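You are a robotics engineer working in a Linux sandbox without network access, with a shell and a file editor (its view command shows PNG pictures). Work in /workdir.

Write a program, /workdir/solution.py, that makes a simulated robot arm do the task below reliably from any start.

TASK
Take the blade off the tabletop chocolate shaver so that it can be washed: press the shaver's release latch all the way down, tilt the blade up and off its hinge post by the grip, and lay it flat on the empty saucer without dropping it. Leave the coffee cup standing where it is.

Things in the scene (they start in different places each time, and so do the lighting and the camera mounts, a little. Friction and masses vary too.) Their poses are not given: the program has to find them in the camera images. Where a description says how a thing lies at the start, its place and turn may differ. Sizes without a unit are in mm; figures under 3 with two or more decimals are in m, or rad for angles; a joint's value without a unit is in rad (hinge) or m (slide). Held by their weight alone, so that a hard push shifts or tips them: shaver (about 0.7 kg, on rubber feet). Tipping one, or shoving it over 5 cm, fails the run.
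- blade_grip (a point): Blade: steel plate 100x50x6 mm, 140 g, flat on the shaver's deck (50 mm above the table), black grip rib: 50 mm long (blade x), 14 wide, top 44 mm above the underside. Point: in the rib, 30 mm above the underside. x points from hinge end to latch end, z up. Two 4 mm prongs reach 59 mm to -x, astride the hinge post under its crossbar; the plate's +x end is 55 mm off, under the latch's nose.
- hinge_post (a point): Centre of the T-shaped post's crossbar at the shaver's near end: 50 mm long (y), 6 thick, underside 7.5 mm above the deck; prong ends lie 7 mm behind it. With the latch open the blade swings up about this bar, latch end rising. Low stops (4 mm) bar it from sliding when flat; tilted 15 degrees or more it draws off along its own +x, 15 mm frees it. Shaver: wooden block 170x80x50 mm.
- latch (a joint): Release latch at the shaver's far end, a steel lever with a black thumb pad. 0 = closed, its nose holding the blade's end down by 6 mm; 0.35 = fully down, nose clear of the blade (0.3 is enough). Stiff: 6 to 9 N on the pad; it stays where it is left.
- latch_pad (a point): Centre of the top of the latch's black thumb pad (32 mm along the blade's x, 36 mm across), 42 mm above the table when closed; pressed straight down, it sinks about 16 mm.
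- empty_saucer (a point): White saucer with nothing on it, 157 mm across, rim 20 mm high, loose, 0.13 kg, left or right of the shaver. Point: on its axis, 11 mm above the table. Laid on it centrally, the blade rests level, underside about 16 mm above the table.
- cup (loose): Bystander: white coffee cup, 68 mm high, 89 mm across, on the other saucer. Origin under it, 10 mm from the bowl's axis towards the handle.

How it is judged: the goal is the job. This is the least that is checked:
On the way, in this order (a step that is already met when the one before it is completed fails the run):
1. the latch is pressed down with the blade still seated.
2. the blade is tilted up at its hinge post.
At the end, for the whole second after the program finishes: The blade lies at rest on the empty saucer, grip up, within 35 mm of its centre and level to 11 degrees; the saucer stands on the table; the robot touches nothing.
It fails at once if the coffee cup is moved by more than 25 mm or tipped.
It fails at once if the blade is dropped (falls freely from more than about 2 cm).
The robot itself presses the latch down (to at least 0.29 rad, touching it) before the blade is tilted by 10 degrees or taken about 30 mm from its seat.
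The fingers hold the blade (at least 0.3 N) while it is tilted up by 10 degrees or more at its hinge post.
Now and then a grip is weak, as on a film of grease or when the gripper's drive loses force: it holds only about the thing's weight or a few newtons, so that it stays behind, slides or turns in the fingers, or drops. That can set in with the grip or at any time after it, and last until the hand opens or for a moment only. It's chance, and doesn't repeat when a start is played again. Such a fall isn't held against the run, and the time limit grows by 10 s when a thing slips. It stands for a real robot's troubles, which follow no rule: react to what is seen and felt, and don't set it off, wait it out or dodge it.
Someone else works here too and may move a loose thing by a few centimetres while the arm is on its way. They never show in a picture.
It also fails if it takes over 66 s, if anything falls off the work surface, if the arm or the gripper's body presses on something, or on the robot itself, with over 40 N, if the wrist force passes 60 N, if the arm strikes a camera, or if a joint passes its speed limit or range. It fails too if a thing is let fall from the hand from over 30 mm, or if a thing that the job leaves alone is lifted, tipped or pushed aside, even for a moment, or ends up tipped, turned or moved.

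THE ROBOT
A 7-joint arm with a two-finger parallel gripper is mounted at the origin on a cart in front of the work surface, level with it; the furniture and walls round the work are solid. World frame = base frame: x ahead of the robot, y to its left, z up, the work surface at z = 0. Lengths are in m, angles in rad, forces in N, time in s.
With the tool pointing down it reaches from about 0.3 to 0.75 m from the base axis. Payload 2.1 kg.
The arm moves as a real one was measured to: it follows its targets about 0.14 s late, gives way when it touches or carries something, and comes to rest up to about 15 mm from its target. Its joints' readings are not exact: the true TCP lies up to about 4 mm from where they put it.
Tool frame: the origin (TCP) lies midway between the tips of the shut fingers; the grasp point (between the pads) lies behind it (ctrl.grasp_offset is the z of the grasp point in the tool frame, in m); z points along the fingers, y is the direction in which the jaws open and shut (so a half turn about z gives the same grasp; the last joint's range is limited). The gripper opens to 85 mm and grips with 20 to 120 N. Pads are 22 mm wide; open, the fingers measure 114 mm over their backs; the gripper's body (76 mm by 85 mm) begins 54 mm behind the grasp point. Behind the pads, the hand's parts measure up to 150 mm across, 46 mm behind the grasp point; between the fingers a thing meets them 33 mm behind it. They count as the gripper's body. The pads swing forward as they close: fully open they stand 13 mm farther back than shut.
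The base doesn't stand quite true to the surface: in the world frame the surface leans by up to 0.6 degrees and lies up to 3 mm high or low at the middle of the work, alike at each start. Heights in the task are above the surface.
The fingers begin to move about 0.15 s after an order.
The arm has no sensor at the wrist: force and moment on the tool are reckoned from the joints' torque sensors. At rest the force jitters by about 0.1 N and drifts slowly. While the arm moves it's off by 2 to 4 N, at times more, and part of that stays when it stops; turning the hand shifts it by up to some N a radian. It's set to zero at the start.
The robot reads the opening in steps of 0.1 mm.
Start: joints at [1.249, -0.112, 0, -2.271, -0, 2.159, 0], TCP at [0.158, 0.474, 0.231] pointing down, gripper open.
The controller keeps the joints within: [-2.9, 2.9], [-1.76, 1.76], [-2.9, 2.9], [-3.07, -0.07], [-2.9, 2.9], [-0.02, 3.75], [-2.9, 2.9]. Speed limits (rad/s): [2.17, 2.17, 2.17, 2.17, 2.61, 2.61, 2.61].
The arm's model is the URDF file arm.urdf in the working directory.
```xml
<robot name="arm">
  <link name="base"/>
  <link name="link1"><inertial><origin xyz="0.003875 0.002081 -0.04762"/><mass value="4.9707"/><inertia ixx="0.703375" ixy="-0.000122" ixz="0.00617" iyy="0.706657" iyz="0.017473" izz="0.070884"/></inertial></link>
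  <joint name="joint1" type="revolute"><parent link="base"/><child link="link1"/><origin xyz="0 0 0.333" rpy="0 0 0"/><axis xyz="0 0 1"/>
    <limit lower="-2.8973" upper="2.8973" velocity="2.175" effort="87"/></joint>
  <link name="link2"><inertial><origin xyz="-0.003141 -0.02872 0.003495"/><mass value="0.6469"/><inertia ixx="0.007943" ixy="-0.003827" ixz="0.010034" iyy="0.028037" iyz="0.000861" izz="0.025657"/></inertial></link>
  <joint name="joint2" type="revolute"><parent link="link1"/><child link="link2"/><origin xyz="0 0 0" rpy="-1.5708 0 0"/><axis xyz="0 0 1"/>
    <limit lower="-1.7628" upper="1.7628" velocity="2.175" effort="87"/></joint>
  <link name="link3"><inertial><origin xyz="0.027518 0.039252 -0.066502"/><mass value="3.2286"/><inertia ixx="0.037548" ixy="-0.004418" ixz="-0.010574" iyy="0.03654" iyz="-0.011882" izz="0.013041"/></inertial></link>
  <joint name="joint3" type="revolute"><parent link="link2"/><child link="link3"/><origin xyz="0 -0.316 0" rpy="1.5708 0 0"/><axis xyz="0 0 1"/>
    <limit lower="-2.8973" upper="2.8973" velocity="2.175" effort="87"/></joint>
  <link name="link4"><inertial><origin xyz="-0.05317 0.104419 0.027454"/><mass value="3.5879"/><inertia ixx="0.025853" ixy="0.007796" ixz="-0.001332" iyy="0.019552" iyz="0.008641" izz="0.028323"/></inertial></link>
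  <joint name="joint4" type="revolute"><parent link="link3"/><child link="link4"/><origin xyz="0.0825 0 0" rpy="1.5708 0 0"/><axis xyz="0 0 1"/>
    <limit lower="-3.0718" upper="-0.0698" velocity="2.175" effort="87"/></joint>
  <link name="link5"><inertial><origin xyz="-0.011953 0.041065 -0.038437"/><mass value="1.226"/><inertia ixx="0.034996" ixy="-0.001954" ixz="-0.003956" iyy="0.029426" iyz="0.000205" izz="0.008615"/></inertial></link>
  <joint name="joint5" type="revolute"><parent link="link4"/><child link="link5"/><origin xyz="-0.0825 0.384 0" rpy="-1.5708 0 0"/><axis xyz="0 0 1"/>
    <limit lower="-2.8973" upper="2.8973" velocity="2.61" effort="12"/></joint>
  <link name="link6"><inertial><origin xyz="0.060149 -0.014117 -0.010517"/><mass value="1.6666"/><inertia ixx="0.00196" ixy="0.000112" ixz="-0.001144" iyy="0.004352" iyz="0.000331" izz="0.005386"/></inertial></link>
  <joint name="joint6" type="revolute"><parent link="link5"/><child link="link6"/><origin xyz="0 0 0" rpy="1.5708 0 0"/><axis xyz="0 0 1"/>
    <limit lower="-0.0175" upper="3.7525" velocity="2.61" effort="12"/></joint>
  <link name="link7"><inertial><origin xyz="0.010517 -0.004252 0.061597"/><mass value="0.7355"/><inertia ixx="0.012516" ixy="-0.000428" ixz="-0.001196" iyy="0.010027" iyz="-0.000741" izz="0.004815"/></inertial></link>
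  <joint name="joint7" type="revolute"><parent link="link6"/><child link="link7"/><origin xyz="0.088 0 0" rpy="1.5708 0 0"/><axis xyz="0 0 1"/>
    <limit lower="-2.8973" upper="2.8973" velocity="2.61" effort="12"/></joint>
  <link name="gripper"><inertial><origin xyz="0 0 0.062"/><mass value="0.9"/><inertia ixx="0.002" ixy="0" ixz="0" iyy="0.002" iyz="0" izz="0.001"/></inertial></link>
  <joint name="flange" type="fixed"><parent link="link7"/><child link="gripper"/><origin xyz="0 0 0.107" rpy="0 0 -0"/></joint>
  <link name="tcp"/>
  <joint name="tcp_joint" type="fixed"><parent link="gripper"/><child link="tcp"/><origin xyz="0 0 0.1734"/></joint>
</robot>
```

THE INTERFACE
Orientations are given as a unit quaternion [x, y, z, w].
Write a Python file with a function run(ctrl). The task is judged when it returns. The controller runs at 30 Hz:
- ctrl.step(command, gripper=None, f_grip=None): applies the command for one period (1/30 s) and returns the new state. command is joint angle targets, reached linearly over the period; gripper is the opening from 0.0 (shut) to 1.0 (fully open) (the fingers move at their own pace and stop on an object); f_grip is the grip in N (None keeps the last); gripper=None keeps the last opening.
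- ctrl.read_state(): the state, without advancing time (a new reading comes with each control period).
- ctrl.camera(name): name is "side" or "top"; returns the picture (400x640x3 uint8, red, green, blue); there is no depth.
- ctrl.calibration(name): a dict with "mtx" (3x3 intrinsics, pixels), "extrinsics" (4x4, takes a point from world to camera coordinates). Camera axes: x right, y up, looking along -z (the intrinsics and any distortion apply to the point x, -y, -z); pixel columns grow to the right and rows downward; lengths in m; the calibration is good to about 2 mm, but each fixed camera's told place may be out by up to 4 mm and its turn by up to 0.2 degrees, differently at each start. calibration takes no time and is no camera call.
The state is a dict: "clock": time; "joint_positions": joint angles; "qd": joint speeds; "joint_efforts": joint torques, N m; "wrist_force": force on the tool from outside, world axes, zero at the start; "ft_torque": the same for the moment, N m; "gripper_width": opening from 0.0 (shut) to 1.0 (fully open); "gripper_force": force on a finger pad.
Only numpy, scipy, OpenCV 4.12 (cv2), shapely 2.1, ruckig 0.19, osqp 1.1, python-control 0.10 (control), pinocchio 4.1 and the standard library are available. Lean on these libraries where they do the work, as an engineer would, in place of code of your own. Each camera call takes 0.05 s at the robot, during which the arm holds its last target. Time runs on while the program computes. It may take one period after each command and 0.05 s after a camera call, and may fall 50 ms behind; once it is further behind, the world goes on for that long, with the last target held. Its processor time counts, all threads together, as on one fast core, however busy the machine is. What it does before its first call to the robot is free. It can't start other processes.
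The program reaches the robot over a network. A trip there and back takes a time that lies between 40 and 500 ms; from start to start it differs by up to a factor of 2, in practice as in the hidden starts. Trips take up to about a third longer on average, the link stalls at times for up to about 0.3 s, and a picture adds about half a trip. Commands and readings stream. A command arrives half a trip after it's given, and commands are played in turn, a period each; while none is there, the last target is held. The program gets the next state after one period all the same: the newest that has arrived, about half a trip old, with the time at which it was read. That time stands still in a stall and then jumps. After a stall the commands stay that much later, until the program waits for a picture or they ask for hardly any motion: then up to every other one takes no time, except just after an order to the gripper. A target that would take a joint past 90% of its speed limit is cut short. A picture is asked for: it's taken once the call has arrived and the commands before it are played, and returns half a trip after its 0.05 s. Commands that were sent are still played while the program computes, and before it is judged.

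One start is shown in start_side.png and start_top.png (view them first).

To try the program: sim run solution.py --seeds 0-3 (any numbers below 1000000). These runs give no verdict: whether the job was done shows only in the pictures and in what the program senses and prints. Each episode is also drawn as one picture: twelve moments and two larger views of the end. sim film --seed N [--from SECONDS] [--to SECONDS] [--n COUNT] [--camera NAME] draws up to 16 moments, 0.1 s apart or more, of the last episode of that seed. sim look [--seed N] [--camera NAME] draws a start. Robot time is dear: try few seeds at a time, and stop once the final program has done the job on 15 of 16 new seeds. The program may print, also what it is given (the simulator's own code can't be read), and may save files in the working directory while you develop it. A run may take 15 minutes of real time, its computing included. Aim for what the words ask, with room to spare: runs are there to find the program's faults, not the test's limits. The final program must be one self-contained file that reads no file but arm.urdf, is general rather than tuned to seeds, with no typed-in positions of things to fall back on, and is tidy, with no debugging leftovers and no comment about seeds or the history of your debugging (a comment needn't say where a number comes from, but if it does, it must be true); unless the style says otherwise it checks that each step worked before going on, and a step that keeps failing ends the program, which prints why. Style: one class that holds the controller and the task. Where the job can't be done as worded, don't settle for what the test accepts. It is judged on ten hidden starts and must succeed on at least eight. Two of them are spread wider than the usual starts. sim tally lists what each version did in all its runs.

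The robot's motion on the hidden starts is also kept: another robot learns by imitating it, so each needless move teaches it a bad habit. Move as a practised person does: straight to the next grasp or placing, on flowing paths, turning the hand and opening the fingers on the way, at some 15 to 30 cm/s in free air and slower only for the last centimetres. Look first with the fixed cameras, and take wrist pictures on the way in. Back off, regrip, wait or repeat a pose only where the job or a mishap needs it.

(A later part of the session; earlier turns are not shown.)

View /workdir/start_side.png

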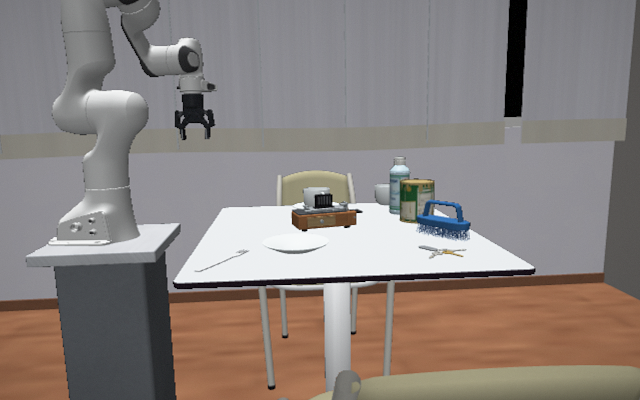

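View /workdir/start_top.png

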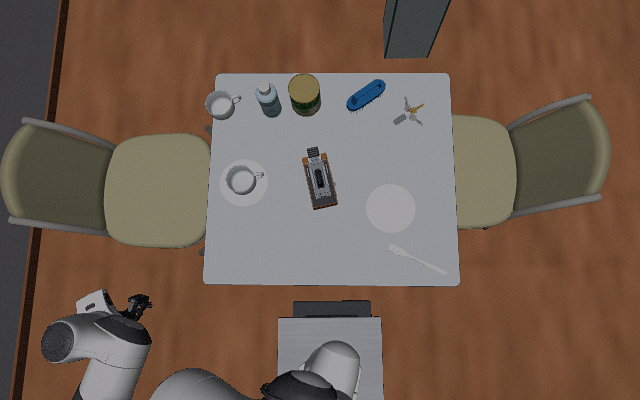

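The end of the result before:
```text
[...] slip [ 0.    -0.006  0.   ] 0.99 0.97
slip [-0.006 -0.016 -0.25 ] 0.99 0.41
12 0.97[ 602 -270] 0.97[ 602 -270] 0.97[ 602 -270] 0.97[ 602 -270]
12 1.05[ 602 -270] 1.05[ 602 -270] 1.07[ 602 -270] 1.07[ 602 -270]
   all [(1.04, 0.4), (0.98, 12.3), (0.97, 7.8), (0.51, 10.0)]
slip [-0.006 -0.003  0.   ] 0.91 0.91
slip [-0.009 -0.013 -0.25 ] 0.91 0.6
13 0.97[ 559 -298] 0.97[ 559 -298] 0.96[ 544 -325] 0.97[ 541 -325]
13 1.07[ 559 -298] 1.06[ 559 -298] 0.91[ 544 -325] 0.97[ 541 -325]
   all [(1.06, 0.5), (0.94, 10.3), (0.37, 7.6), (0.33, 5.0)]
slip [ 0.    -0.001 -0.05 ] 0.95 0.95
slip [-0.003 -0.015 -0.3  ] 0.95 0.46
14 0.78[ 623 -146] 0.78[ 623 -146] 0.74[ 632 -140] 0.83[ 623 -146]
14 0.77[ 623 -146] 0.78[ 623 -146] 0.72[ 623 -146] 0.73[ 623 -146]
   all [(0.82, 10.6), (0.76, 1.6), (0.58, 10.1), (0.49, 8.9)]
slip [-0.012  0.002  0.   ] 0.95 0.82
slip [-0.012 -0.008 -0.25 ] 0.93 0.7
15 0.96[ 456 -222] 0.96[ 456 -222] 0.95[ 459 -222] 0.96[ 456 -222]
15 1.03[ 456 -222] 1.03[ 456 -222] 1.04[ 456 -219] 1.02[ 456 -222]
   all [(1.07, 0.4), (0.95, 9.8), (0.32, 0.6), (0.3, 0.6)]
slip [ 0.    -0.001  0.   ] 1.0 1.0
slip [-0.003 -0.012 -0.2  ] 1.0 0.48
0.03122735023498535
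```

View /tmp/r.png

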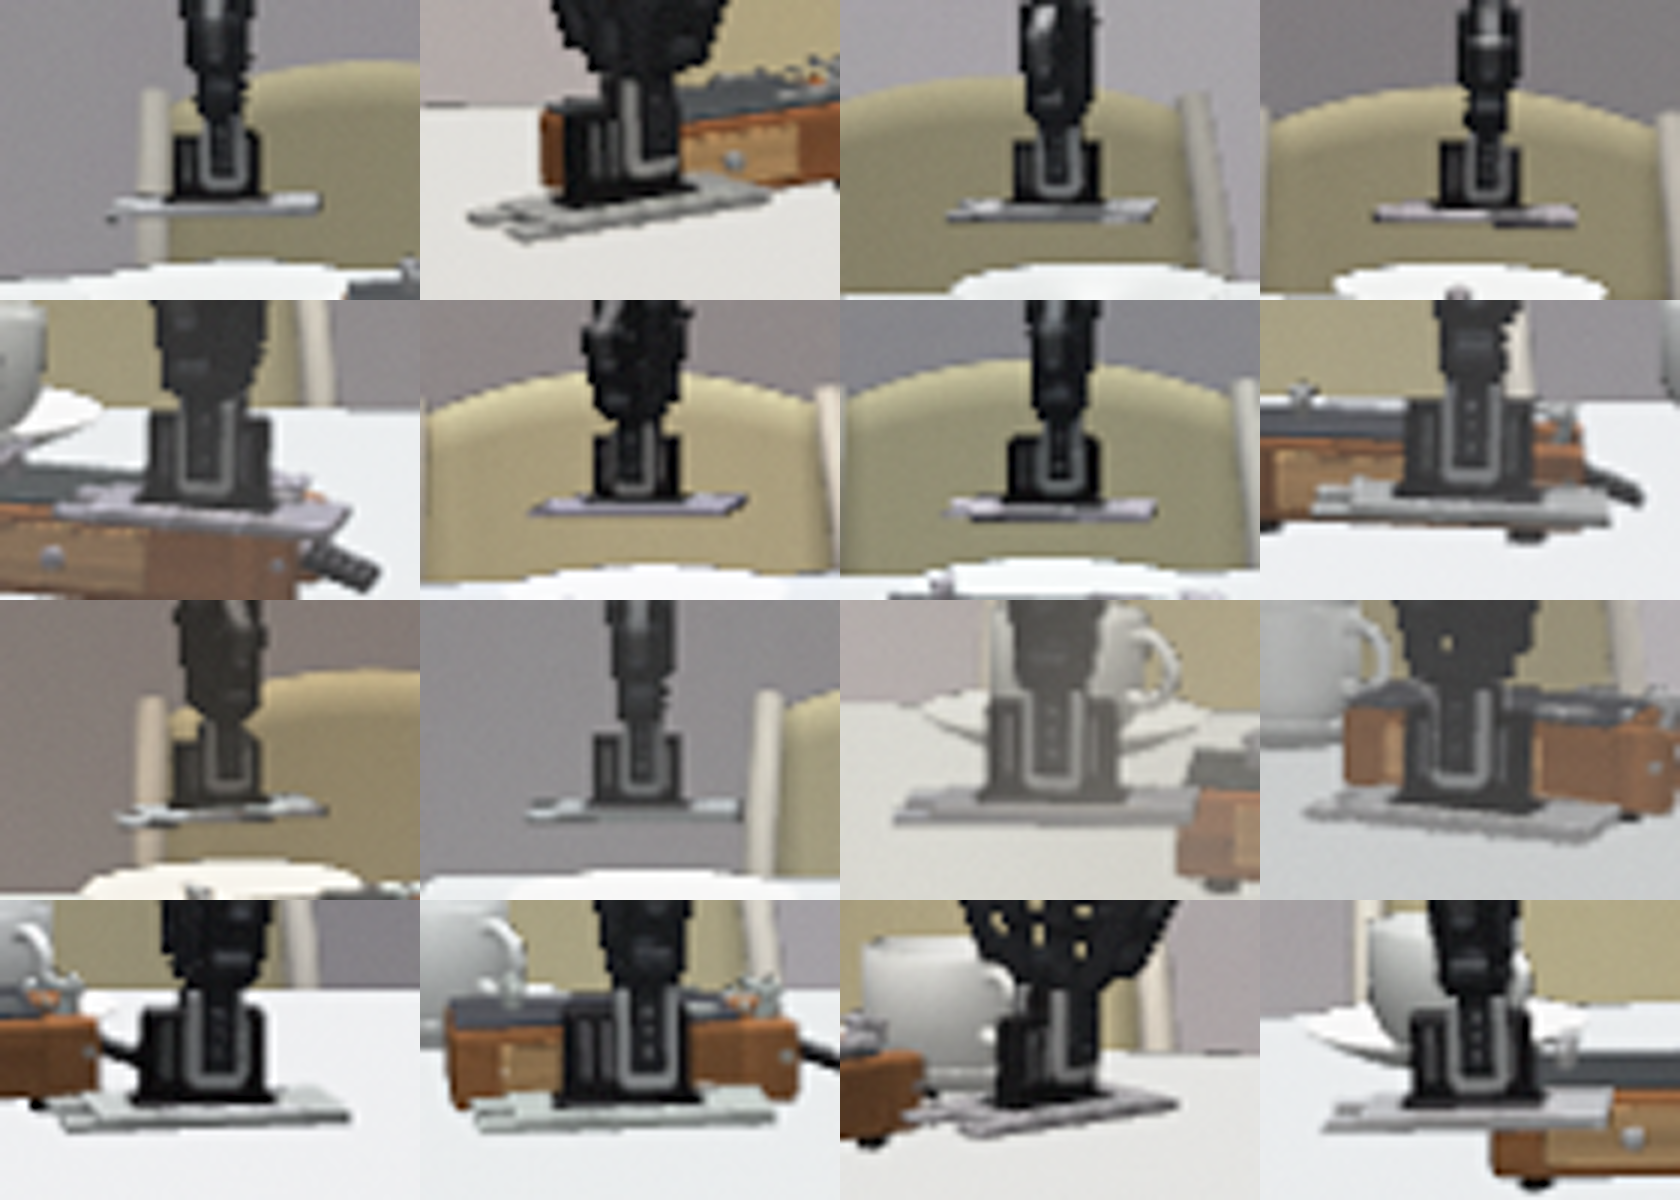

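```bash
cd /workdir; cat > solution.py <<'E'
"""Take the blade off the chocolate shaver and lay it on the empty saucer.

A pose is [x, y, z, yaw, pitch] in the world frame; a positive pitch raises the +x end.
A blade's pose is that of its underside, below the grip point. The shaver's pose is that
of the blade seated on it. The hand's pose is that of the TCP, pointing down at pitch 0.
"""
from collections import deque

import cv2
import numpy as np
import pinocchio as pin
from scipy.ndimage import convolve1d
from scipy.spatial.transform import Rotation

DT = 1 / 30

# The things, in m and N.
DECK_HEIGHT = 0.050
PAD_TOP = 0.042
PRONG_REACH = 0.059
GRIP_HEIGHT = 0.030
RIB_WIDTH = 0.014
RIB_TOP = 0.044
BLADE_WEIGHT = 1.4
SAUCER_RADIUS = 0.0785
SAUCER_RIM = 0.020
REST_HEIGHT = 0.016

# Their looks: boxes (x0, x1, y0, y1, z0, z1) in mm, bottom up, with colours relative to the table's.
WOOD, DECK, STEEL = (0.72, 0.47, 0.26), (0.38, 0.38, 0.40), (0.77, 0.76, 0.78)
BLACK, PAD = (0.18, 0.17, 0.17), (0.31, 0.31, 0.31)
BLADE_BOXES = [((-59, 55, -25, 25, 0, 6), STEEL),
               ((-28, 28, -11, 11, 6, 9), BLACK),
               ((-25, 25, -7, 7, 9, 44), BLACK)]
SHAVER_BOXES = [((81, 113, -18, 18, -14, -8), PAD),
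                ((60, 85, 22, 40, -44, -1), WOOD),
                ((60, 85, -40, -22, -44, -1), WOOD),
                ((-85, 60, -40, 40, -44, -1), WOOD),
                ((-83, 59, -37, 37, -1, 0), DECK),
                ((49, 72, -16, 16, 6, 14), STEEL)] + BLADE_BOXES

# The job.
PRESS_POINT = 0.099         # the fingertips' x on the thumb pad, from the grip point
TIP_HEIGHT = 0.015          # the fingertips' height above the blade's underside in the grasp
TILT = np.radians(20)
DRAW = 0.026
CLEAR_HEIGHT = 0.118        # here the fingertips clear the rib, and a held blade clears the shaver
LOOKOUT_HEIGHT = 0.095
CENTRED = 0.022
STROKE = 0.085
OPEN = 0.048 / STROKE
GRIP_FORCE = 60
ATTEMPTS = 4

# Speeds in m/s and rad/s; corners are rounded over BLEND seconds.
FAST, BRISK, EASY, SLOW, CREEP = 0.28, 0.18, 0.10, 0.05, 0.024
TURN_RATE = 0.5
BLEND = 0.5

# The arm's servo as fitted to a logged motion: springs and dampers at the flange and the joints.
FLANGE_K = np.repeat([285.0, 16.5], 3)
FLANGE_D = np.repeat([33.0, 2.3], 3)
JOINT_K = np.diag([29, 12, 47, 9, 35, 19, 7.6])
JOINT_D = np.diag([4.2, 3.2, 5.0, 2.9, 3.0, 2.1, 1.1])
JOINT_FRICTION = np.array([0.88, 0.9, 0.4, 0.44, 1.0, 0.3, 0.36])
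JOINT_BIAS = np.array([-0.35, -0.89, 0.27, 0.34, 0.0, 0.02, 0.08])

# The arm's outline: a chain of spheres (link, centre, radius).
ARM_SPHERES = [("link2", (0, 0, 0), 0.13), ("link3", (0, 0, -0.05), 0.09), ("link4", (0, 0, 0), 0.115),
               ("link5", (0, 0, -0.24), 0.07), ("link5", (0, 0.07, 0), 0.065), ("link6", (0, 0, 0), 0.07),
               ("link7", (0, 0, -0.04), 0.055), ("link7", (0.02, 0.02, 0.08), 0.07), ("tcp", (0, 0, -0.06), 0.06)]


# ---- Poses ----

def turn(pose):
    """Rotation matrix of a pose."""
    return Rotation.from_euler("ZY", [pose[3], -pose[4]]).as_matrix()


def shifted(pose, x=0.0, y=0.0, z=0.0):
    """The pose moved along its own axes."""
    return pose + np.r_[turn(pose) @ [x, y, z], 0, 0]


def pitched(pose, angle):
    return pose + [0, 0, 0, 0, angle]


def raised(pose, height):
    return pose + [0, 0, height, 0, 0]


def at_height(pose, z):
    """The pose moved straight up or down to height z."""
    return raised(pose, z - pose[2])


def short_of(goal, start, distance):
    """The goal moved horizontally towards the start, by at most the distance."""
    way = (start - goal)[:2]
    return goal + np.r_[way * distance / max(np.linalg.norm(way), distance, 1e-6), 0, 0, 0]


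def circle(count):
    angles = np.linspace(0, 2 * np.pi, count, endpoint=False)
    return np.column_stack([np.cos(angles), np.sin(angles)])


# ---- Pictures. A view holds the image, its projection P, the camera's eye and the pixels free of the arm. ----

def project(view, points):
    """Pixel coordinates of world points."""
    p = np.asarray(points) @ view["P"][:, :3].T + view["P"][:, 3]
    return p[..., :2] / p[..., 2:]


def rectify(view, image, corner, across, down, size):
    """Resample an image onto the world grid corner + column * across + row * down."""
    H = view["P"] @ np.vstack([np.column_stack([across, down, corner]), [0, 0, 1]])
    return cv2.warpPerspective(image, H, size, flags=cv2.INTER_LINEAR | cv2.WARP_INVERSE_MAP)


def plan_view(view, image, centre, reach, cell):
    """A square map round a point, at its height, and its corner; columns run along x, rows along y."""
    n = int(reach / cell)
    corner = np.asarray(centre) - [n * cell, n * cell, 0]
    return rectify(view, image, corner, [cell, 0, 0], [0, cell, 0], (2 * n + 1, 2 * n + 1)), corner


def correlate(image, kernel):
    return cv2.filter2D(image, -1, kernel.astype(np.float32), borderType=cv2.BORDER_CONSTANT)


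def render(view, boxes, pose, window):
    """Draw a box model on a plain table, within the pixel window (x, y, width, height)."""
    fine, table, R = 5, 200, turn(pose)
    eye = R.T @ (view["eye"] - pose[:3]) * 1000
    canvas = np.full((window[3] * fine, window[2] * fine, 3), table, np.uint8)
    faces = ([0, 1, 3, 2], [4, 5, 7, 6], [0, 1, 5, 4], [2, 3, 7, 6], [0, 2, 6, 4], [1, 3, 7, 5])
    for box, colour in boxes:
        corners = np.array([(x, y, z) for x in box[:2] for y in box[2:4] for z in box[4:]]) / 1000
        pixels = project(view, corners @ R.T + pose[:3]) - window[:2]
        pixels = np.round(((pixels + 0.5) * fine - 0.5) * 16).astype(np.int32)
        for i, face in enumerate(faces):
            if (eye[i // 2] > box[i]) == bool(i % 2):
                light = table if i == 5 else table / 2
                cv2.fillConvexPoly(canvas, pixels[face], [light * c for c in colour], cv2.LINE_8, 4)
    small = cv2.resize(canvas, None, fx=1 / fine, fy=1 / fine, interpolation=cv2.INTER_AREA)
    return cv2.GaussianBlur(small.astype(np.float32), (0, 0), 0.7)


def fit_model(view, boxes, pose, outline):
    """Refine x, y and yaw until the model looks like the picture inside the outline.

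    The outline is a rectangle (x0, x1, y0, y1) in the model's frame, in mm.
    Returns the correlation between the model and the picture, and the pose.
    """
    x0, x1, y0, y1 = np.array(outline) / 1000
    polygon = project(view, [shifted(pose, x, y)[:3] for x, y in ((x0, y0), (x1, y0), (x1, y1), (x0, y1))])
    mask = cv2.fillConvexPoly(np.zeros(view["free"].shape, np.uint8), np.round(polygon).astype(np.int32), 1)
    window = x, y, w, h = cv2.boundingRect(mask)
    used = (mask * view["free"])[y:y + h, x:x + w] > 0
    if used.sum() < max(0.6 * mask.sum(), 50):
        return 0.0, pose

    def standard(image):
        pixels = image[used]
        return ((pixels - pixels.mean(0)) / (pixels.std(0) + 1e-6)).ravel()

    def error(p):
        return standard(render(view, boxes, p, window)) - seen

    seen = standard(cv2.GaussianBlur(view["image"][y:y + h, x:x + w], (0, 0), 0.6))
    steps = np.diag([0.0015, 0.0015, 0, 0.03, 0])[[0, 1, 3]]
    for _ in range(8):
        slopes = np.column_stack([(error(pose + s) - error(pose - s)) / 2 for s in steps])
        change = np.linalg.lstsq(slopes, -error(pose), rcond=None)[0].clip(-3, 3)
        pose = pose + change @ steps
        if np.abs(change).max() < 0.15:
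            break
    return 1 - np.mean(error(pose) ** 2) / 2, pose


def find_ribs(view, centre, reach, count):
    """Poses of the likeliest blades at the centre's height, by their rib: a dark bar on a light plate."""
    cell, lift = 0.003, RIB_TOP / 2
    centre = np.add(centre, [0, 0, lift])
    grey, corner = plan_view(view, np.log(view["image"].mean(2) + 5), centre, reach, cell)
    free, _ = plan_view(view, view["free"], centre, reach, cell)
    y, x = np.mgrid[-14:15, -14:15] * cell
    yaws = np.radians(np.arange(-90, 90, 15))
    scores = []
    for yaw in yaws:
        u, v = x * np.cos(yaw) + y * np.sin(yaw), y * np.cos(yaw) - x * np.sin(yaw)
        bar = (abs(u) < 0.024) & (abs(v) < 0.007)
        flank = (abs(u) < 0.025) & (abs(abs(v) - 0.019) < 0.004)
        end = (abs(v) < 0.010) & (abs(abs(u) - 0.038) < 0.004)
        zones = [bar & (u > 0), bar & (u <= 0), flank & (v > 0), flank & (v < 0), end & (u > 0), end & (u < 0)]
        means = [correlate(grey, zone / zone.sum()) for zone in zones]
        scores.append(np.min(means[2:], axis=0) - np.maximum(*means[:2]))
    best, score = np.argmax(scores, axis=0), np.max(scores, axis=0) * free
    poses = []
    for _ in range(count):
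        _, peak, _, (col, row) = cv2.minMaxLoc(score)
        if peak < 0.08:
            break
        poses.append(np.r_[corner + [col * cell, row * cell, -lift], yaws[best[row, col]], 0])
        cv2.circle(score, (col, row), 10, 0, -1)
    return poses


def find_saucers(view, centre, reach, least_seen, count):
    """The likeliest saucer rims as (strength, position, amount of edge inside), strongest first.

    A rim that the arm hides in part is not marked down, as long as the share least_seen of it shows.
    """
    cell = 0.003
    centre = [centre[0], centre[1], SAUCER_RIM]
    image, corner = plan_view(view, view["image"], centre, reach + SAUCER_RADIUS, cell)
    free, _ = plan_view(view, view["free"], centre, reach + SAUCER_RADIUS, cell)
    image = cv2.GaussianBlur(image, (0, 0), 1.0)
    gx, gy = (cv2.Sobel(image, -1, *order, scale=1 / 8) for order in ((1, 0), (0, 1)))
    # Edge directions as doubled angles, so that a rim counts whether lighter or darker than the table,
    # weighed against their surroundings, so that a faint sharp edge outranks smooth shading.
    energy = (gx * gx + gy * gy).sum(2)
    weight = free / (0.4 * energy + cv2.GaussianBlur(energy * free, (0, 0), 2.0) + 0.3)
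    cos2, sin2 = (gx * gx - gy * gy).sum(2) * weight, (2 * gx * gy).sum(2) * weight
    y, x = np.mgrid[-30:31, -30:31] * cell
    angle = np.arctan2(y, x)
    ring = np.exp(-0.5 * ((np.hypot(x, y) - SAUCER_RADIUS) / 0.002) ** 2)
    ring /= ring.sum()
    score = correlate(cos2, ring * np.cos(2 * angle)) + correlate(sin2, ring * np.sin(2 * angle))
    score /= np.maximum(correlate(free, ring), least_seen)
    rows, cols = np.indices(score.shape)
    score[np.hypot(rows - rows.mean(), cols - cols.mean()) * cell > reach] = 0
    found = []
    for _ in range(count):
        _, peak, _, (col, row) = cv2.minMaxLoc(score)
        distance = np.hypot(rows - row, cols - col) * cell
        inside = np.sqrt(energy[distance < 0.8 * SAUCER_RADIUS]).mean()
        found.append((peak, corner[:2] + np.array([col, row]) * cell, inside))
        score[distance < SAUCER_RADIUS] = 0
    return found


def rib_from_side(view, blade):
    """How far the rib's ends and top appear from where they are expected: (along the blade's x, up)."""
    cell, R = 0.0005, turn(blade)
    sight = R.T @ (view["eye"] - blade[:3])
    half = int((0.025 + RIB_WIDTH / 2 * min(abs(sight[0] / sight[1]), 2)) / cell)
    grey = np.sqrt(cv2.GaussianBlur(view["image"].mean(2), (0, 0), 0.6))
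    mid_col, top_row = 120, 40
    corner = shifted(blade, x=-mid_col * cell, z=RIB_TOP + top_row * cell)[:3]
    patch = rectify(view, grey, corner, R[:, 0] * cell, -R[:, 2] * cell, (2 * mid_col + 1, 90))
    patch = cv2.GaussianBlur(patch, (0, 0), 2)
    slope = np.gradient(patch[top_row + 20:].mean(0))
    cols = mid_col + np.arange(-36, 37)
    col = cols[np.argmax(slope[cols + half] - slope[cols - half])]
    slope = np.gradient(patch[:, col - 40:col + 41].mean(1))
    rows = top_row + np.arange(-24, 25)
    return np.array([col - mid_col, top_row - rows[np.argmin(slope[rows])]]) * cell


def slip_from_side(view, blade):
    """How far a held blade has slid up and pitched about its grip point; zeros if it plainly hasn't."""
    rib = [(x, -7, z) for x in (-22, -16, 16, 22) for z in (11, 14, 20, 30, 40)]
    plate = [(x, -24, 4) for x in range(-42, 51, 6)] + [(x, y, 6) for x in (-42, -36, 36, 42) for y in (-12, -4)]
    x, y, z = (np.array(rib + plate) / 1000 - [0, 0, GRIP_HEIGHT]).T
    slips = np.mgrid[-0.012:0.0121:0.004, -0.030:0.0061:0.0015, -0.55:0.56:0.05].reshape(3, -1)
    along, up, pitch = slips[..., None]
    local = np.stack([along + x * np.cos(pitch) - z * np.sin(pitch), y + 0 * up,
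                      up + GRIP_HEIGHT + x * np.sin(pitch) + z * np.cos(pitch)], axis=-1)
    pixels = project(view, local @ turn(blade).T + blade[:3]).astype(np.float32)
    grey = cv2.remap(view["image"].mean(2), pixels, None, cv2.INTER_LINEAR)
    light = np.clip((grey - np.percentile(grey[::7], 10) - 15) / 70, 0, 1)
    score = light[:, len(rib):].mean(1) - light[:, :len(rib)].mean(1)
    in_place = score[(abs(slips[1]) < 0.005) & (abs(slips[2]) < 0.07)].max()
    return slips[1:, score.argmax()] if score.max() > max(in_place + 0.12, 0.55) else np.zeros(2)


class BladeRemoval:
    """The robot's controller and the task."""

    def __init__(self, ctrl):
        self.model = pin.buildModelFromUrdf("arm.urdf")
        self.data = self.model.createData()
        self.tcp = self.model.getFrameId("tcp")
        self.flange = self.model.getFrameId("gripper")
        self.ctrl = ctrl
        self.state = ctrl.read_state()
        self.fresh = True                                   # whether the last period brought a new reading
        self.forces = deque([0.0], maxlen=12)               # recent upward forces on the hand
        self.q = np.array(self.state["joint_positions"])    # where the joints should be
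        self.pose = self.hand()                             # where the hand should be
        self.trail = deque([self.pose] * 2, maxlen=12)      # where it should have been lately
        self.target = self.q
        self.friction = np.zeros(7)
        self.trim = np.zeros(3)
        self.load = 0.0
        self.opening = 1.0
        self.top = None                                     # the latest view from above
        self.mount_error = {"top": np.zeros(3), "side": np.zeros(3)}
        self.table = 0.0                                    # the table's height by the arm's readings
        self.shaver = self.saucer = None

    # ---- The arm ----

    def frame(self, q):
        pin.framesForwardKinematics(self.model, self.data, q)
        return self.data.oMf[self.tcp].copy()

    def jacobian(self, q, frame):
        return pin.computeFrameJacobian(self.model, self.data, q, frame, pin.LOCAL_WORLD_ALIGNED)

    def solve(self, q, pose, iterations=2):
        """Joint angles near q for a hand pose, with the elbow kept upright."""
        goal = turn(pose) * [1, -1, -1]
        for _ in range(iterations):
            frame, J = self.frame(q), self.jacobian(q, self.tcp)
            error = np.r_[pose[:3] - frame.translation, pin.log3(goal @ frame.rotation.T)]
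            upright = -0.05 * q[2] * np.eye(7)[2]
            step = upright + J.T @ np.linalg.solve(J @ J.T + 1e-4 * np.eye(6), error - J @ upright)
            q = q + step / max(1, np.abs(step).max() / 0.3)
        return q

    def command(self, q, speed, acceleration):
        """Send one period's target, led by what the soft servo needs in order to be at q."""
        self.friction += 0.4 * (JOINT_FRICTION * np.tanh(speed / 0.015) - self.friction)
        J, J_tcp = self.jacobian(q, self.flange), self.jacobian(q, self.tcp)
        torque = ((J.T * FLANGE_D @ J + JOINT_D) @ speed + pin.crba(self.model, self.data, q) @ acceleration
                  + self.friction + JOINT_BIAS + J_tcp[2] * self.load)
        lead = np.linalg.solve(J.T * FLANGE_K @ J + JOINT_K, torque) + np.linalg.pinv(J_tcp)[:, :3] @ self.trim
        step = (q + lead).clip(self.model.lowerPositionLimit + 0.05, self.model.upperPositionLimit - 0.05) - self.target
        self.target = self.target + step / max(1, np.max(np.abs(step) / (0.7 * DT * self.model.velocityLimit)))
        self.q = q
        self.trail.append(self.pose)
        state = self.ctrl.step(self.target, gripper=self.opening, f_grip=GRIP_FORCE)
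        self.fresh, self.state = state["clock"] > self.state["clock"], state
        if self.fresh:
            self.forces.append(state["wrist_force"][2])

    def follow(self, path, free_above=np.inf):
        """Stream a pose a period, yielding its index. Drift is trimmed only above free_above, clear of contact."""
        before, q = self.q, self.solve(self.q, path[0])
        for i, pose in enumerate(path):
            if pose[2] > free_above:
                # Comparing with the nearest recent pose makes this blind to the link's delay.
                miss = min((np.array(self.trail) - self.hand())[:, :3], key=np.linalg.norm)
                self.trim = np.clip(self.trim + 1.5 * DT * miss.clip(-0.004, 0.004), -0.01, 0.01)
            after = self.solve(q, path[min(i + 1, len(path) - 1)])
            self.pose = pose
            self.command(q, (after - before) / (2 * DT), (after - 2 * q + before) / DT ** 2)
            before, q = q, after
            yield i

    def glide(self, legs, free_above=np.inf):
        """Move through (pose, speed) legs with rounded corners, yielding the leg's number after each period."""
        poses, times = [self.pose], [0.0]
        for pose, speed in legs:
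            step = pose - poses[-1]
            times.append(times[-1] + max(np.linalg.norm(step[:3]) / speed, np.abs(step[3:]).max() / TURN_RATE, 1e-3))
            poses.append(pose)
        clock = np.arange(-BLEND / 2, times[-1] + BLEND / 2 + DT, DT)
        path = np.column_stack([np.interp(clock, times, column) for column in np.transpose(poses)])
        window = np.hanning(2 * int(BLEND / DT / 2) + 3)
        for i in self.follow(convolve1d(path, window / window.sum(), axis=0, mode="nearest"), free_above):
            yield np.searchsorted(times[1:-1], clock[i])

    def move(self, legs, free_above=np.inf):
        for _ in self.glide(legs, free_above):
            pass

    def brake(self):
        """Run out smoothly from a move that was broken off."""
        step = self.trail[-1] - self.trail[-2]
        for _ in self.follow(self.pose + np.cumsum(np.linspace(1, 0, 9))[:, None] * step):
            pass

    def hold(self):
        self.command(self.q, np.zeros(7), np.zeros(7))

    # ---- Feeling ----

    def hand(self):
        """The hand's measured pose."""
        frame = self.frame(np.asarray(self.state["joint_positions"]))
        x = frame.rotation[:, 0]
        return np.r_[frame.translation, np.arctan2(x[1], x[0]), np.arcsin(x[2])]

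    def stalled(self):
        """Whether the hand is no longer sinking."""
        return self.jacobian(np.asarray(self.state["joint_positions"]), self.tcp)[2] @ self.state["qd"] > -0.008

    def force(self):
        """The upward force on the hand now."""
        return np.mean(list(self.forces)[-2:])

    def usual_force(self):
        """The upward force of the last moments, which drifts as the arm moves."""
        return np.median(self.forces)

    def width(self):
        return self.state["gripper_width"] * STROKE

    def holding(self):
        return abs(self.width() - RIB_WIDTH) < 0.005

    # ---- Looking ----

    def free_pixels(self, view, q):
        """Mask of the pixels that the arm leaves free at the joint angles q."""
        self.frame(q)
        discs = []
        for link, centre, radius in ARM_SPHERES:
            middle = self.data.oMf[self.model.getFrameId(link)].act(np.array(centre, float))
            discs.append(project(view, middle + radius * circle(16) @ view["axes"]))
        free = np.ones(view["image"].shape[:2], np.float32)
        for pair in zip(discs, discs[1:]):
            cv2.fillConvexPoly(free, cv2.convexHull(np.vstack(pair).astype(np.int32)), 0)
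        return free

    def look(self, name):
        image = self.ctrl.camera(name).astype(np.float32)
        self.state = self.ctrl.read_state()
        calibration = self.ctrl.calibration(name)
        mtx, extrinsics = np.asarray(calibration["mtx"]), np.array(calibration["extrinsics"])
        extrinsics[:3, 3] -= extrinsics[:3, :3] @ self.mount_error[name]
        view = {"image": image, "P": mtx * [1, -1, -1] @ extrinsics[:3],
                "eye": np.linalg.inv(extrinsics)[:3, 3], "axes": extrinsics[:2, :3]}
        if name == "top":
            view["free"] = self.free_pixels(view, self.q)
            self.top = view
        return view

    def first_clear(self, poses, centre, radius, share):
        """The first hand pose that leaves the share of a circle on the table in sight, else the best one."""
        points = np.column_stack([centre[:2] + radius * circle(48), np.full(48, SAUCER_RIM)])
        pixels = project(self.top, points).astype(int)
        cols, rows = pixels.clip(0, np.array(self.top["free"].shape[::-1]) - 1).T
        seen = []
        for pose in poses:
            seen.append(self.free_pixels(self.top, self.solve(self.q, pose, 5))[rows, cols].mean())
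            if seen[-1] >= share:
                break
        return poses[np.argmax(seen)]

    def locate_shaver(self):
        """Find the shaver, blade seated, anywhere in the arm's reach."""
        match, shaver = 0, None
        ribs = find_ribs(self.top, [0.53, 0, DECK_HEIGHT], 0.33, 3)
        for guess in ribs + [rib - [0, 0, 0, np.copysign(np.pi, rib[3]), 0] for rib in ribs]:
            if match < 0.9:
                fit = fit_model(self.top, SHAVER_BOXES, guess, (-105, 122, -52, 52))
                match, shaver = max((match, shaver), fit, key=lambda f: f[0])
        if match < 0.8:
            raise RuntimeError("the shaver with its blade is not to be seen")
        self.shaver = shaver

    def reconcile_cameras(self):
        """The cameras err alike and independently along the blade: move both to their middle."""
        along, up = rib_from_side(self.look("side"), self.shaver)
        half = turn(self.shaver)[:, 0] * along / 2
        self.shaver[:3] += half
        self.mount_error = {"top": half, "side": -half - [0, 0, up]}

    def locate_saucer(self):
        """Of the two saucers, find the one with nothing on it."""
        saucers = find_saucers(self.top, self.shaver, 0.55, 0.7, 4)
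        empty = [position for strength, position, inside in saucers if strength > 0.38 and inside < 4]
        if not empty:
            raise RuntimeError("no empty saucer is to be seen")
        self.saucer = empty[0]

    def track_saucer(self):
        """Look from above, and follow the saucer if someone has moved it."""
        strength, position, _ = find_saucers(self.look("top"), self.saucer, 0.065, 0.22, 1)[0]
        if strength > 0.45:
            self.saucer = position

    def support_height(self, place):
        """The height of a blade's underside if it lies at the place."""
        offset = turn(self.shaver).T @ (place - self.shaver)[:3]
        if abs(offset[0]) < 0.09 and abs(offset[1]) < 0.04:
            return DECK_HEIGHT
        return np.interp(np.linalg.norm(place[:2] - self.saucer), [0.02, 0.05, 0.08, 0.12], [REST_HEIGHT, 0.02, 0.02, 0])

    def locate_blade(self, near, reach):
        """The blade's pose if it lies grip up on the shaver, the saucer or the table, else None."""
        fits = []
        for rib in find_ribs(self.top, [near[0], near[1], REST_HEIGHT], reach, 3):
            sight = self.top["eye"] - rib[:3]
            rib[:3] += sight * (self.support_height(rib) - rib[2]) / sight[2]
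            rib[3] = self.shaver[3] + (rib[3] - self.shaver[3] + np.pi / 2) % np.pi - np.pi / 2
            fits.append(fit_model(self.top, BLADE_BOXES, rib, (-42, 45, -21, 21)))
        match, blade = max(fits, key=lambda f: f[0], default=(0, None))
        return blade if match > 0.85 else None

    # ---- The task ----

    def withdraw(self, spot, radius):
        """Rise and draw back or aside just far enough to see round a spot from above, and look."""
        start = self.pose
        reach, bearing = np.hypot(*start[:2]), np.arctan2(start[1], start[0])
        poses = [np.array([r * np.cos(a), r * np.sin(a), CLEAR_HEIGHT + 0.015, start[3], 0])
                 for r in np.arange(reach, 0.32, -0.06).tolist() + [0.32]
                 for a in bearing + np.arange(-0.8, 0.81, 0.2) if abs(a) < 1.0 and r < max(reach - 0.05, 0.62)]
        poses.sort(key=lambda pose: np.linalg.norm((pose - start)[:2]))
        away = self.first_clear(poses, spot, radius, 0.98)
        beside_shaver = np.linalg.norm((start - self.shaver)[:2]) < 0.15
        up = CLEAR_HEIGHT - 0.01 if beside_shaver else 0.085
        self.move([(at_height(start, max(start[2], up)), BRISK), (away, FAST)], free_above=0.08)
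        self.track_saucer()

    def press_latch(self):
        """Push the thumb pad down to its stop with shut fingers. Returns whether it got there."""
        self.opening = 0.0
        pad = at_height(shifted(self.shaver, x=PRESS_POINT), PAD_TOP)
        # Far out, the hand leans back to spare the arm's reach; a fingertip's edge then leads.
        lean = np.clip((np.hypot(*pad[:2]) - 0.70) / 0.28, 0, 0.22)
        pad = raised(pitched(pad, lean), 0.011 * np.sin(lean))
        legs = [(at_height(short_of(pad, self.pose, 0.03), CLEAR_HEIGHT + 0.015), FAST), (raised(pad, 0.04), BRISK),
                (raised(pad, 0.011), EASY), (raised(pad, -0.055), CREEP)]
        unloaded, touch, sliding = 0.0, None, []
        for leg in self.glide(legs, free_above=pad[2] + 0.012):
            height = self.hand()[2] - pad[2]
            if height > 0.010:
                unloaded = self.usual_force()
                if leg > 0 and self.force() - unloaded > 8:
                    return False
                continue
            push = self.force() - unloaded
            if push < 1.5:
                touch, sliding = None, []
            elif touch is None and push > 2.5 and self.stalled():
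                touch = height
            if touch is None:
                if height < -0.028:
                    return False
                continue
            # The latch gives way at a steady force, then stops. Pushing on would rock the shaver.
            was_closed = touch > -0.009
            depth = (touch if was_closed else self.table) - height
            if 0.003 < touch - height < 0.009:
                sliding.append(push)
            stop_force = np.median(sliding) + 2.5 if sliding else 11
            if depth > 0.022 or (depth > 0.010 and push > stop_force and self.stalled()):
                if was_closed and self.table == 0:
                    self.table = touch
                return True
            if push > 16:
                return False
        return False

    def open_latch(self):
        for _ in range(ATTEMPTS):
            if self.press_latch():
                return
            print("the latch did not go down to its stop; looking again")
            self.withdraw(self.shaver, 0.12)
            self.locate_shaver()
        raise RuntimeError("the latch could not be pressed down")

    def grasp(self, blade):
        """Come down astride the rib and grip it. Returns whether the rib is between the fingers."""
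        grip = raised(blade, self.table + TIP_HEIGHT)
        legs = [(at_height(self.pose, max(self.pose[2], CLEAR_HEIGHT - 0.012)), BRISK),
                (at_height(grip, CLEAR_HEIGHT), BRISK), (raised(grip, 0.03), BRISK), (grip, 1.5 * SLOW)]
        for leg in self.glide(legs, free_above=grip[2] + 0.001):
            if leg == 3 and self.pose[2] < grip[2] + 0.004:
                self.opening = 0.0
            elif self.pose[2] > DECK_HEIGHT:
                self.opening = OPEN
            if leg > 1 and self.opening > 0 and self.force() - self.usual_force() > 7:
                return False
        self.track_saucer()
        for _ in range(45):
            before = self.width()
            self.hold()
            if self.fresh and self.width() < 0.03 and abs(before - self.width()) < 0.0002:
                break
        return self.holding()

    def resting_pose(self):
        """The hand's pose when the blade lies on the saucer's middle."""
        return np.r_[self.saucer, self.table + REST_HEIGHT + TIP_HEIGHT, self.pose[3], 0]

    def carry(self, hinged):
        """Take the gripped blade to the saucer; if hinged, first swing it up and draw it off the post.

        Ends where the top camera still sees some of the saucer's rim. Returns "carried", "lost" or "caught".
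        """
        start = np.r_[self.hand()[:2], self.pose[2:]]
        if hinged:
            prongs = shifted(start, x=-PRONG_REACH, z=-TIP_HEIGHT)
            half, full = (shifted(pitched(prongs, a), x=PRONG_REACH, z=TIP_HEIGHT) for a in (TILT / 2, TILT))
            drawn = shifted(full, x=DRAW)
            legs = [(half, 0.03), (full, 0.03), (drawn, SLOW), (at_height(pitched(drawn, -TILT / 3), CLEAR_HEIGHT), EASY)]
        else:
            on_saucer = np.linalg.norm(start[:2] - self.saucer) < SAUCER_RADIUS
            legs = [(at_height(start, LOOKOUT_HEIGHT if on_saucer else CLEAR_HEIGHT), BRISK)]
        lifting = len(legs)
        over = at_height(self.resting_pose(), LOOKOUT_HEIGHT)
        options = [short_of(over, start, distance) for distance in np.arange(0, 0.1, 0.015)]
        lookout = self.first_clear(options, self.saucer, SAUCER_RADIUS, 0.27)
        legs += [(at_height(short_of(lookout, start, 0.04), legs[-1][0][2] - 0.005), FAST), (lookout, BRISK)]
        unloaded = self.usual_force()
        for leg in self.glide(legs, free_above=CLEAR_HEIGHT - 0.012):
            self.load = max(self.load, BLADE_WEIGHT * min((self.pose[2] - start[2]) / 0.025, 1))
            if not self.holding():
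                self.brake()
                return "lost"
            held_down = min(pose[2] for pose in list(self.trail)[-6:]) - self.hand()[2] > 0.004
            if leg < lifting and held_down and unloaded - self.force() > BLADE_WEIGHT + 4:
                self.move([(start, SLOW)])
                return "caught"
        return "carried"

    def lay_down(self):
        """Lower the blade, level even if it has slipped in the fingers, until the saucer bears it."""
        self.track_saucer()
        side = self.look("side")
        up, pitch = slip_from_side(side, raised(self.hand(), -self.table - TIP_HEIGHT))
        rest = self.resting_pose()
        if up or pitch:
            print(f"the blade has slipped by {-1000 * up:.0f} mm and {np.degrees(pitch):.0f} degrees; allowing for it")
            grip_point = raised(rest, GRIP_HEIGHT - TIP_HEIGHT)
            rest = shifted(pitched(grip_point, -pitch), z=TIP_HEIGHT - GRIP_HEIGHT - up)
        legs = [(at_height(rest, min(rest[2] + 0.032, self.pose[2])), BRISK), (raised(rest, 0.008), EASY),
                (raised(rest, -0.014), CREEP)]
        unloaded = self.usual_force()
        for leg in self.glide(legs, free_above=rest[2] + 0.012):
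            if not self.holding():
                self.brake()
                return
            push = self.force() - unloaded
            if push > 7 or (leg == 2 and push > 2.5 and self.stalled()):
                return
            if self.hand()[2] > rest[2] + 0.008:
                unloaded = self.usual_force()

    def release(self):
        self.opening, self.load = OPEN, 0.0
        for _ in range(45):
            self.hold()
            if self.width() > RIB_WIDTH + 0.008:
                return
        raise RuntimeError("the fingers do not open")

    def look_for_blade(self, near, radius):
        """Get out of the top camera's way and find the blade, looking wider if it isn't near."""
        for sight in (radius, 0.2):
            self.withdraw(near, sight)
            blade = self.locate_blade(near, sight + 0.08)
            if blade is not None:
                return blade
        raise RuntimeError("the blade is not to be seen lying grip up")

    def move_blade(self):
        blade = self.shaver
        for _ in range(ATTEMPTS):
            hinged = np.linalg.norm((blade - self.shaver)[:3]) < 0.025
            outcome = self.carry(hinged) if self.grasp(blade) else "missed"
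            near = self.hand()
            if outcome == "carried":
                self.lay_down()
                near = self.hand()
            self.release()
            blade = self.look_for_blade(near, 0.05 if outcome == "carried" else 0.11)
            off_centre = np.linalg.norm(blade[:2] - self.saucer)
            if off_centre < CENTRED:
                print(f"done: the blade lies {1000 * off_centre:.0f} mm from the saucer's centre")
                return
            print(f"the blade was {outcome} and lies {1000 * off_centre:.0f} mm from the saucer's centre")
            if outcome == "caught" and hinged:
                self.locate_shaver()
                self.open_latch()
                blade = self.shaver
        raise RuntimeError("the blade could not be brought to the saucer")

    def run(self):
        try:
            self.look("top")
            self.locate_shaver()
            self.locate_saucer()
            self.reconcile_cameras()
            self.open_latch()
            self.move_blade()
        except RuntimeError as reason:
            print(f"stopped: {reason}")


def run(ctrl):
    BladeRemoval(ctrl).run()
E
cat > wrap.py <<'E'

import pickle as _pk, sys as _sys
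class _Spy:
    def __init__(s,c): s.c=c; s.L=[]; s.pics=[]; s.task=None; s.hook=None
    def __getattr__(s,n): return getattr(s.c,n)
    def step(s,q,**k):
        f=_sys._getframe(); names=[]
        while f and len(names)<7: names.append(f.f_code.co_name); f=f.f_back
        if s.hook: s.hook(names,k)
        st=s.c.step(q,**k)
        s.L.append((np.array(q),s.task.pose.copy(),st,s.task.q.copy(),s.task.trim.copy(),names)); return st
    def camera(s,n):
        im=s.c.camera(n); s.pics.append((len(s.L),n,im,s.c.calibration(n),s.task.q.copy(),s.c.read_state())); return im
def _inject(s): pass
def run(ctrl):
    s=_Spy(ctrl); t=s.task=BladeRemoval(s); _inject(s)
    for n in ("press_latch","grasp","carry","lay_down","locate_blade"):
        def w(*a,_f=getattr(t,n),_n=n):
            r=_f(*a); print(f" {t.state['clock']:.1f} {_n} ->",np.round(r,3) if isinstance(r,np.ndarray) else r,(t.hand()*1000).round().astype(int),f"F={t.force():.1f} table={t.table*1000:.1f}"); return r
        setattr(t,n,w)
    try: t.run()
    finally:
        f=f"data/t_{int(abs(s.pics[0][3]['extrinsics'][0,3])*1e8)}.pkl"; print("LOG",f)
        _pk.dump((s.L,s.pics,dict(shaver=t.shaver,saucer=t.saucer,table=t.table)),open(f,"wb"))
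E
sed -i 's/cat solution.py wrap.py >/cat solution.py wrap.py $2 >/' go.sh
python3 - <<'E'
from pv import *
import time
for sd in range(16):
    L,pics,info=pickle.load(open(f'data/r{sd}.pkl','rb'));d={}
    for p in pics[:2]: d[p[1]]=p[2];d[p[1]+'_cal']=p[3]
    t=S.BladeRemoval(C(d));t0=time.time();t.look('top');t.locate_shaver();t.locate_saucer();t.reconcile_cameras();t1=time.time()
    print(sd,((t.shaver-info['shaver'])*1000).round(1),t.saucer.round(3),(t.mount_error['side']*1000).round(1),round(t1-t0,2),[(round(a,2),round(float(c),1)) for a,b,c in S.find_saucers(t.top,t.shaver,.55,.7,4)])
E
bash go.sh 14,5,10; python3 p2.py 14 5 10
```

View /tmp/p.png

```text
0 [-0.  -0.   0.   0.2  0. ] [0.482 0.251] [ 1.7 -0.1 -0. ] 0.35 [(0.8, 9.6), (0.76, 1.7), (0.32, 10.7), (0.32, 0.6)]
1 [0.  0.  0.  0.2 0. ] [ 0.418 -0.228] [-3.5 -2.   1. ] 0.34 [(1.06, 1.3), (0.72, 12.0), (0.39, 10.0), (0.32, 2.9)]
2 [0.  0.  0.  0.9 0. ] [0.615 0.305] [ 2.4 -0.7 -4.5] 0.34 [(0.93, 1.5), (0.87, 10.5), (0.35, 6.7), (0.32, 0.6)]
3 [ 0.  -0.   0.   0.1  0. ] [0.582 0.298] [-1.2  0.1  0.5] 0.25 [(0.63, 11.9), (0.58, 1.8), (0.35, 6.3), (0.34, 10.8)]
4 [-0.   0.   0.   0.2  0. ] [ 0.574 -0.228] [-2.3  0.9  0.5] 0.23 [(1.05, 0.4), (0.96, 11.5), (0.4, 7.7), (0.32, 0.5)]
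5 [0.1 0.  0.  0.3 0. ] [0.582 0.249] [ 1.6 -0.7 -3. ] 0.35 [(1.06, 0.4), (0.97, 11.5), (0.33, 10.2), (0.33, 5.0)]
6 [-0.   0.   0.   0.1  0. ] [0.572 0.261] [-2.2  0.4 -5. ] 0.34 [(1.07, 0.4), (0.98, 10.3), (0.41, 6.8), (0.32, 0.6)]
7 [ 0.  -0.   0.  -0.3  0. ] [ 0.58  -0.303] [ 0.2 -0.  -1.5] 0.35 [(1.04, 0.4), (1.02, 10.7), (0.36, 9.1), (0.33, 0.5)]
8 [ 0.   0.   0.  -0.2  0. ] [0.482 0.287] [-1.  -0.2 -3. ] 0.37 [(1.04, 0.9), (0.93, 12.2), (0.34, 6.1), (0.31, 9.9)]
9 [-0.  -0.   0.   0.1  0. ] [0.415 0.251] [ 4.2  0.  -4. ] 0.34 [(1.05, 0.4), (0.93, 11.3), (0.33, 9.6), (0.31, 1.5)]
10 [ 0.  -0.   0.   0.1  0. ] [ 0.413 -0.241] [ 1.  -0.1 -4. ] 0.35 [(0.96, 1.8), (0.73, 8.9), (0.38, 0.7), (0.37, 8.7)]
11 [ 0.1  0.   0.  -0.6  0. ] [ 0.527 -0.267] [-2.7  1.3 -6.5] 0.35 [(0.85, 1.6), (0.71, 15.1), (0.38, 10.1), (0.32, 0.6)]
12 [ 0.   0.   0.  -0.3  0. ] [ 0.605 -0.271] [ 1.2  0.1 -2. ] 0.35 [(1.04, 0.4), (0.97, 12.3), (0.35, 9.7), (0.33, 4.6)]
13 [ 0.  -0.   0.  -1.5  0. ] [ 0.56  -0.299] [ 3.  -0.  -3.5] 0.35 [(1.06, 0.5), (0.94, 10.3), (0.37, 7.6), (0.34, 3.0)]
14 [ 0.1  0.1  0.  -0.9  0. ] [ 0.623 -0.147] [-1.  -0.7  0.5] 0.34 [(0.76, 1.6), (0.57, 10.2), (0.36, 4.3), (0.35, 9.3)]
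15 [ 0.  -0.   0.  -0.2  0. ] [ 0.456 -0.22 ] [-0.5  0.1 -0.5] 0.34 [(1.07, 0.4), (0.95, 9.8), (0.36, 0.8), (0.32, 0.6)]
seed 14: ran (15.38 s, 0.41 s of it while the program computed)
  peaks : {'wrist_N': 11.48, 'joint_speed': 0.65}
     4.8 press_latch -> True [549 178  29 639  13] F=10.2 table=1.4
     7.2 grasp -> True [469 119  68 634   4] F=5.2 table=1.4
     10.2 carry -> carried [591 -95  95 639  -2] F=-1.9 table=1.4
     11.9 lay_down -> None [ 634 -142   31  640    2] F=1.0 table=1.4
     14.0 locate_blade -> [ 0.63  -0.142  0.016  0.624  0.   ] [468 -10 132 635   0] F=-0.9 table=1.4
    done: the blade lies 7 mm from the saucer's centre
seed 5: ran (16.45 s, 0.22 s of it while the program computed)
  peaks : {'wrist_N': 12.08, 'joint_speed': 0.37}
     6.3 press_latch -> True [ 657  -75   27 -389   13] F=10.9 table=0.6
     8.7 grasp -> True [ 563  -35   67 -396    0] F=0.8 table=0.6
     11.8 carry -> carried [ 580  253   95 -395   -4] F=-1.3 table=0.6
     13.2 lay_down -> None [ 580  252   35 -397    1] F=1.6 table=0.6
     15.0 locate_blade -> [ 0.581  0.251  0.016 -0.374  0.   ] [ 469  326  132 -398    1] F=1.3 table=0.6
    done: the blade lies 1 mm from the saucer's centre
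seed 10: ran (16.47 s, 0.16 s of it while the program computed)
  peaks : {'wrist_N': 11.9, 'joint_speed': 0.4}
     5.9 press_latch -> True [ 712  -45   29 -127   56] F=10.3 table=-0.2
     8.3 grasp -> True [ 611  -31   66 -133    1] F=0.1 table=-0.2
     11.3 carry -> carried [ 464 -186   96 -132    2] F=-2.1 table=-0.2
     13.2 lay_down -> None [ 411 -241   30 -129    4] F=4.5 table=-0.2
     15.1 locate_blade -> [ 0.413 -0.243  0.016 -0.124  0.   ] [ 264 -238  132 -131    1] F=-1.5 table=-0.2
    done: the blade lies 2 mm from the saucer's centre
3 run
```

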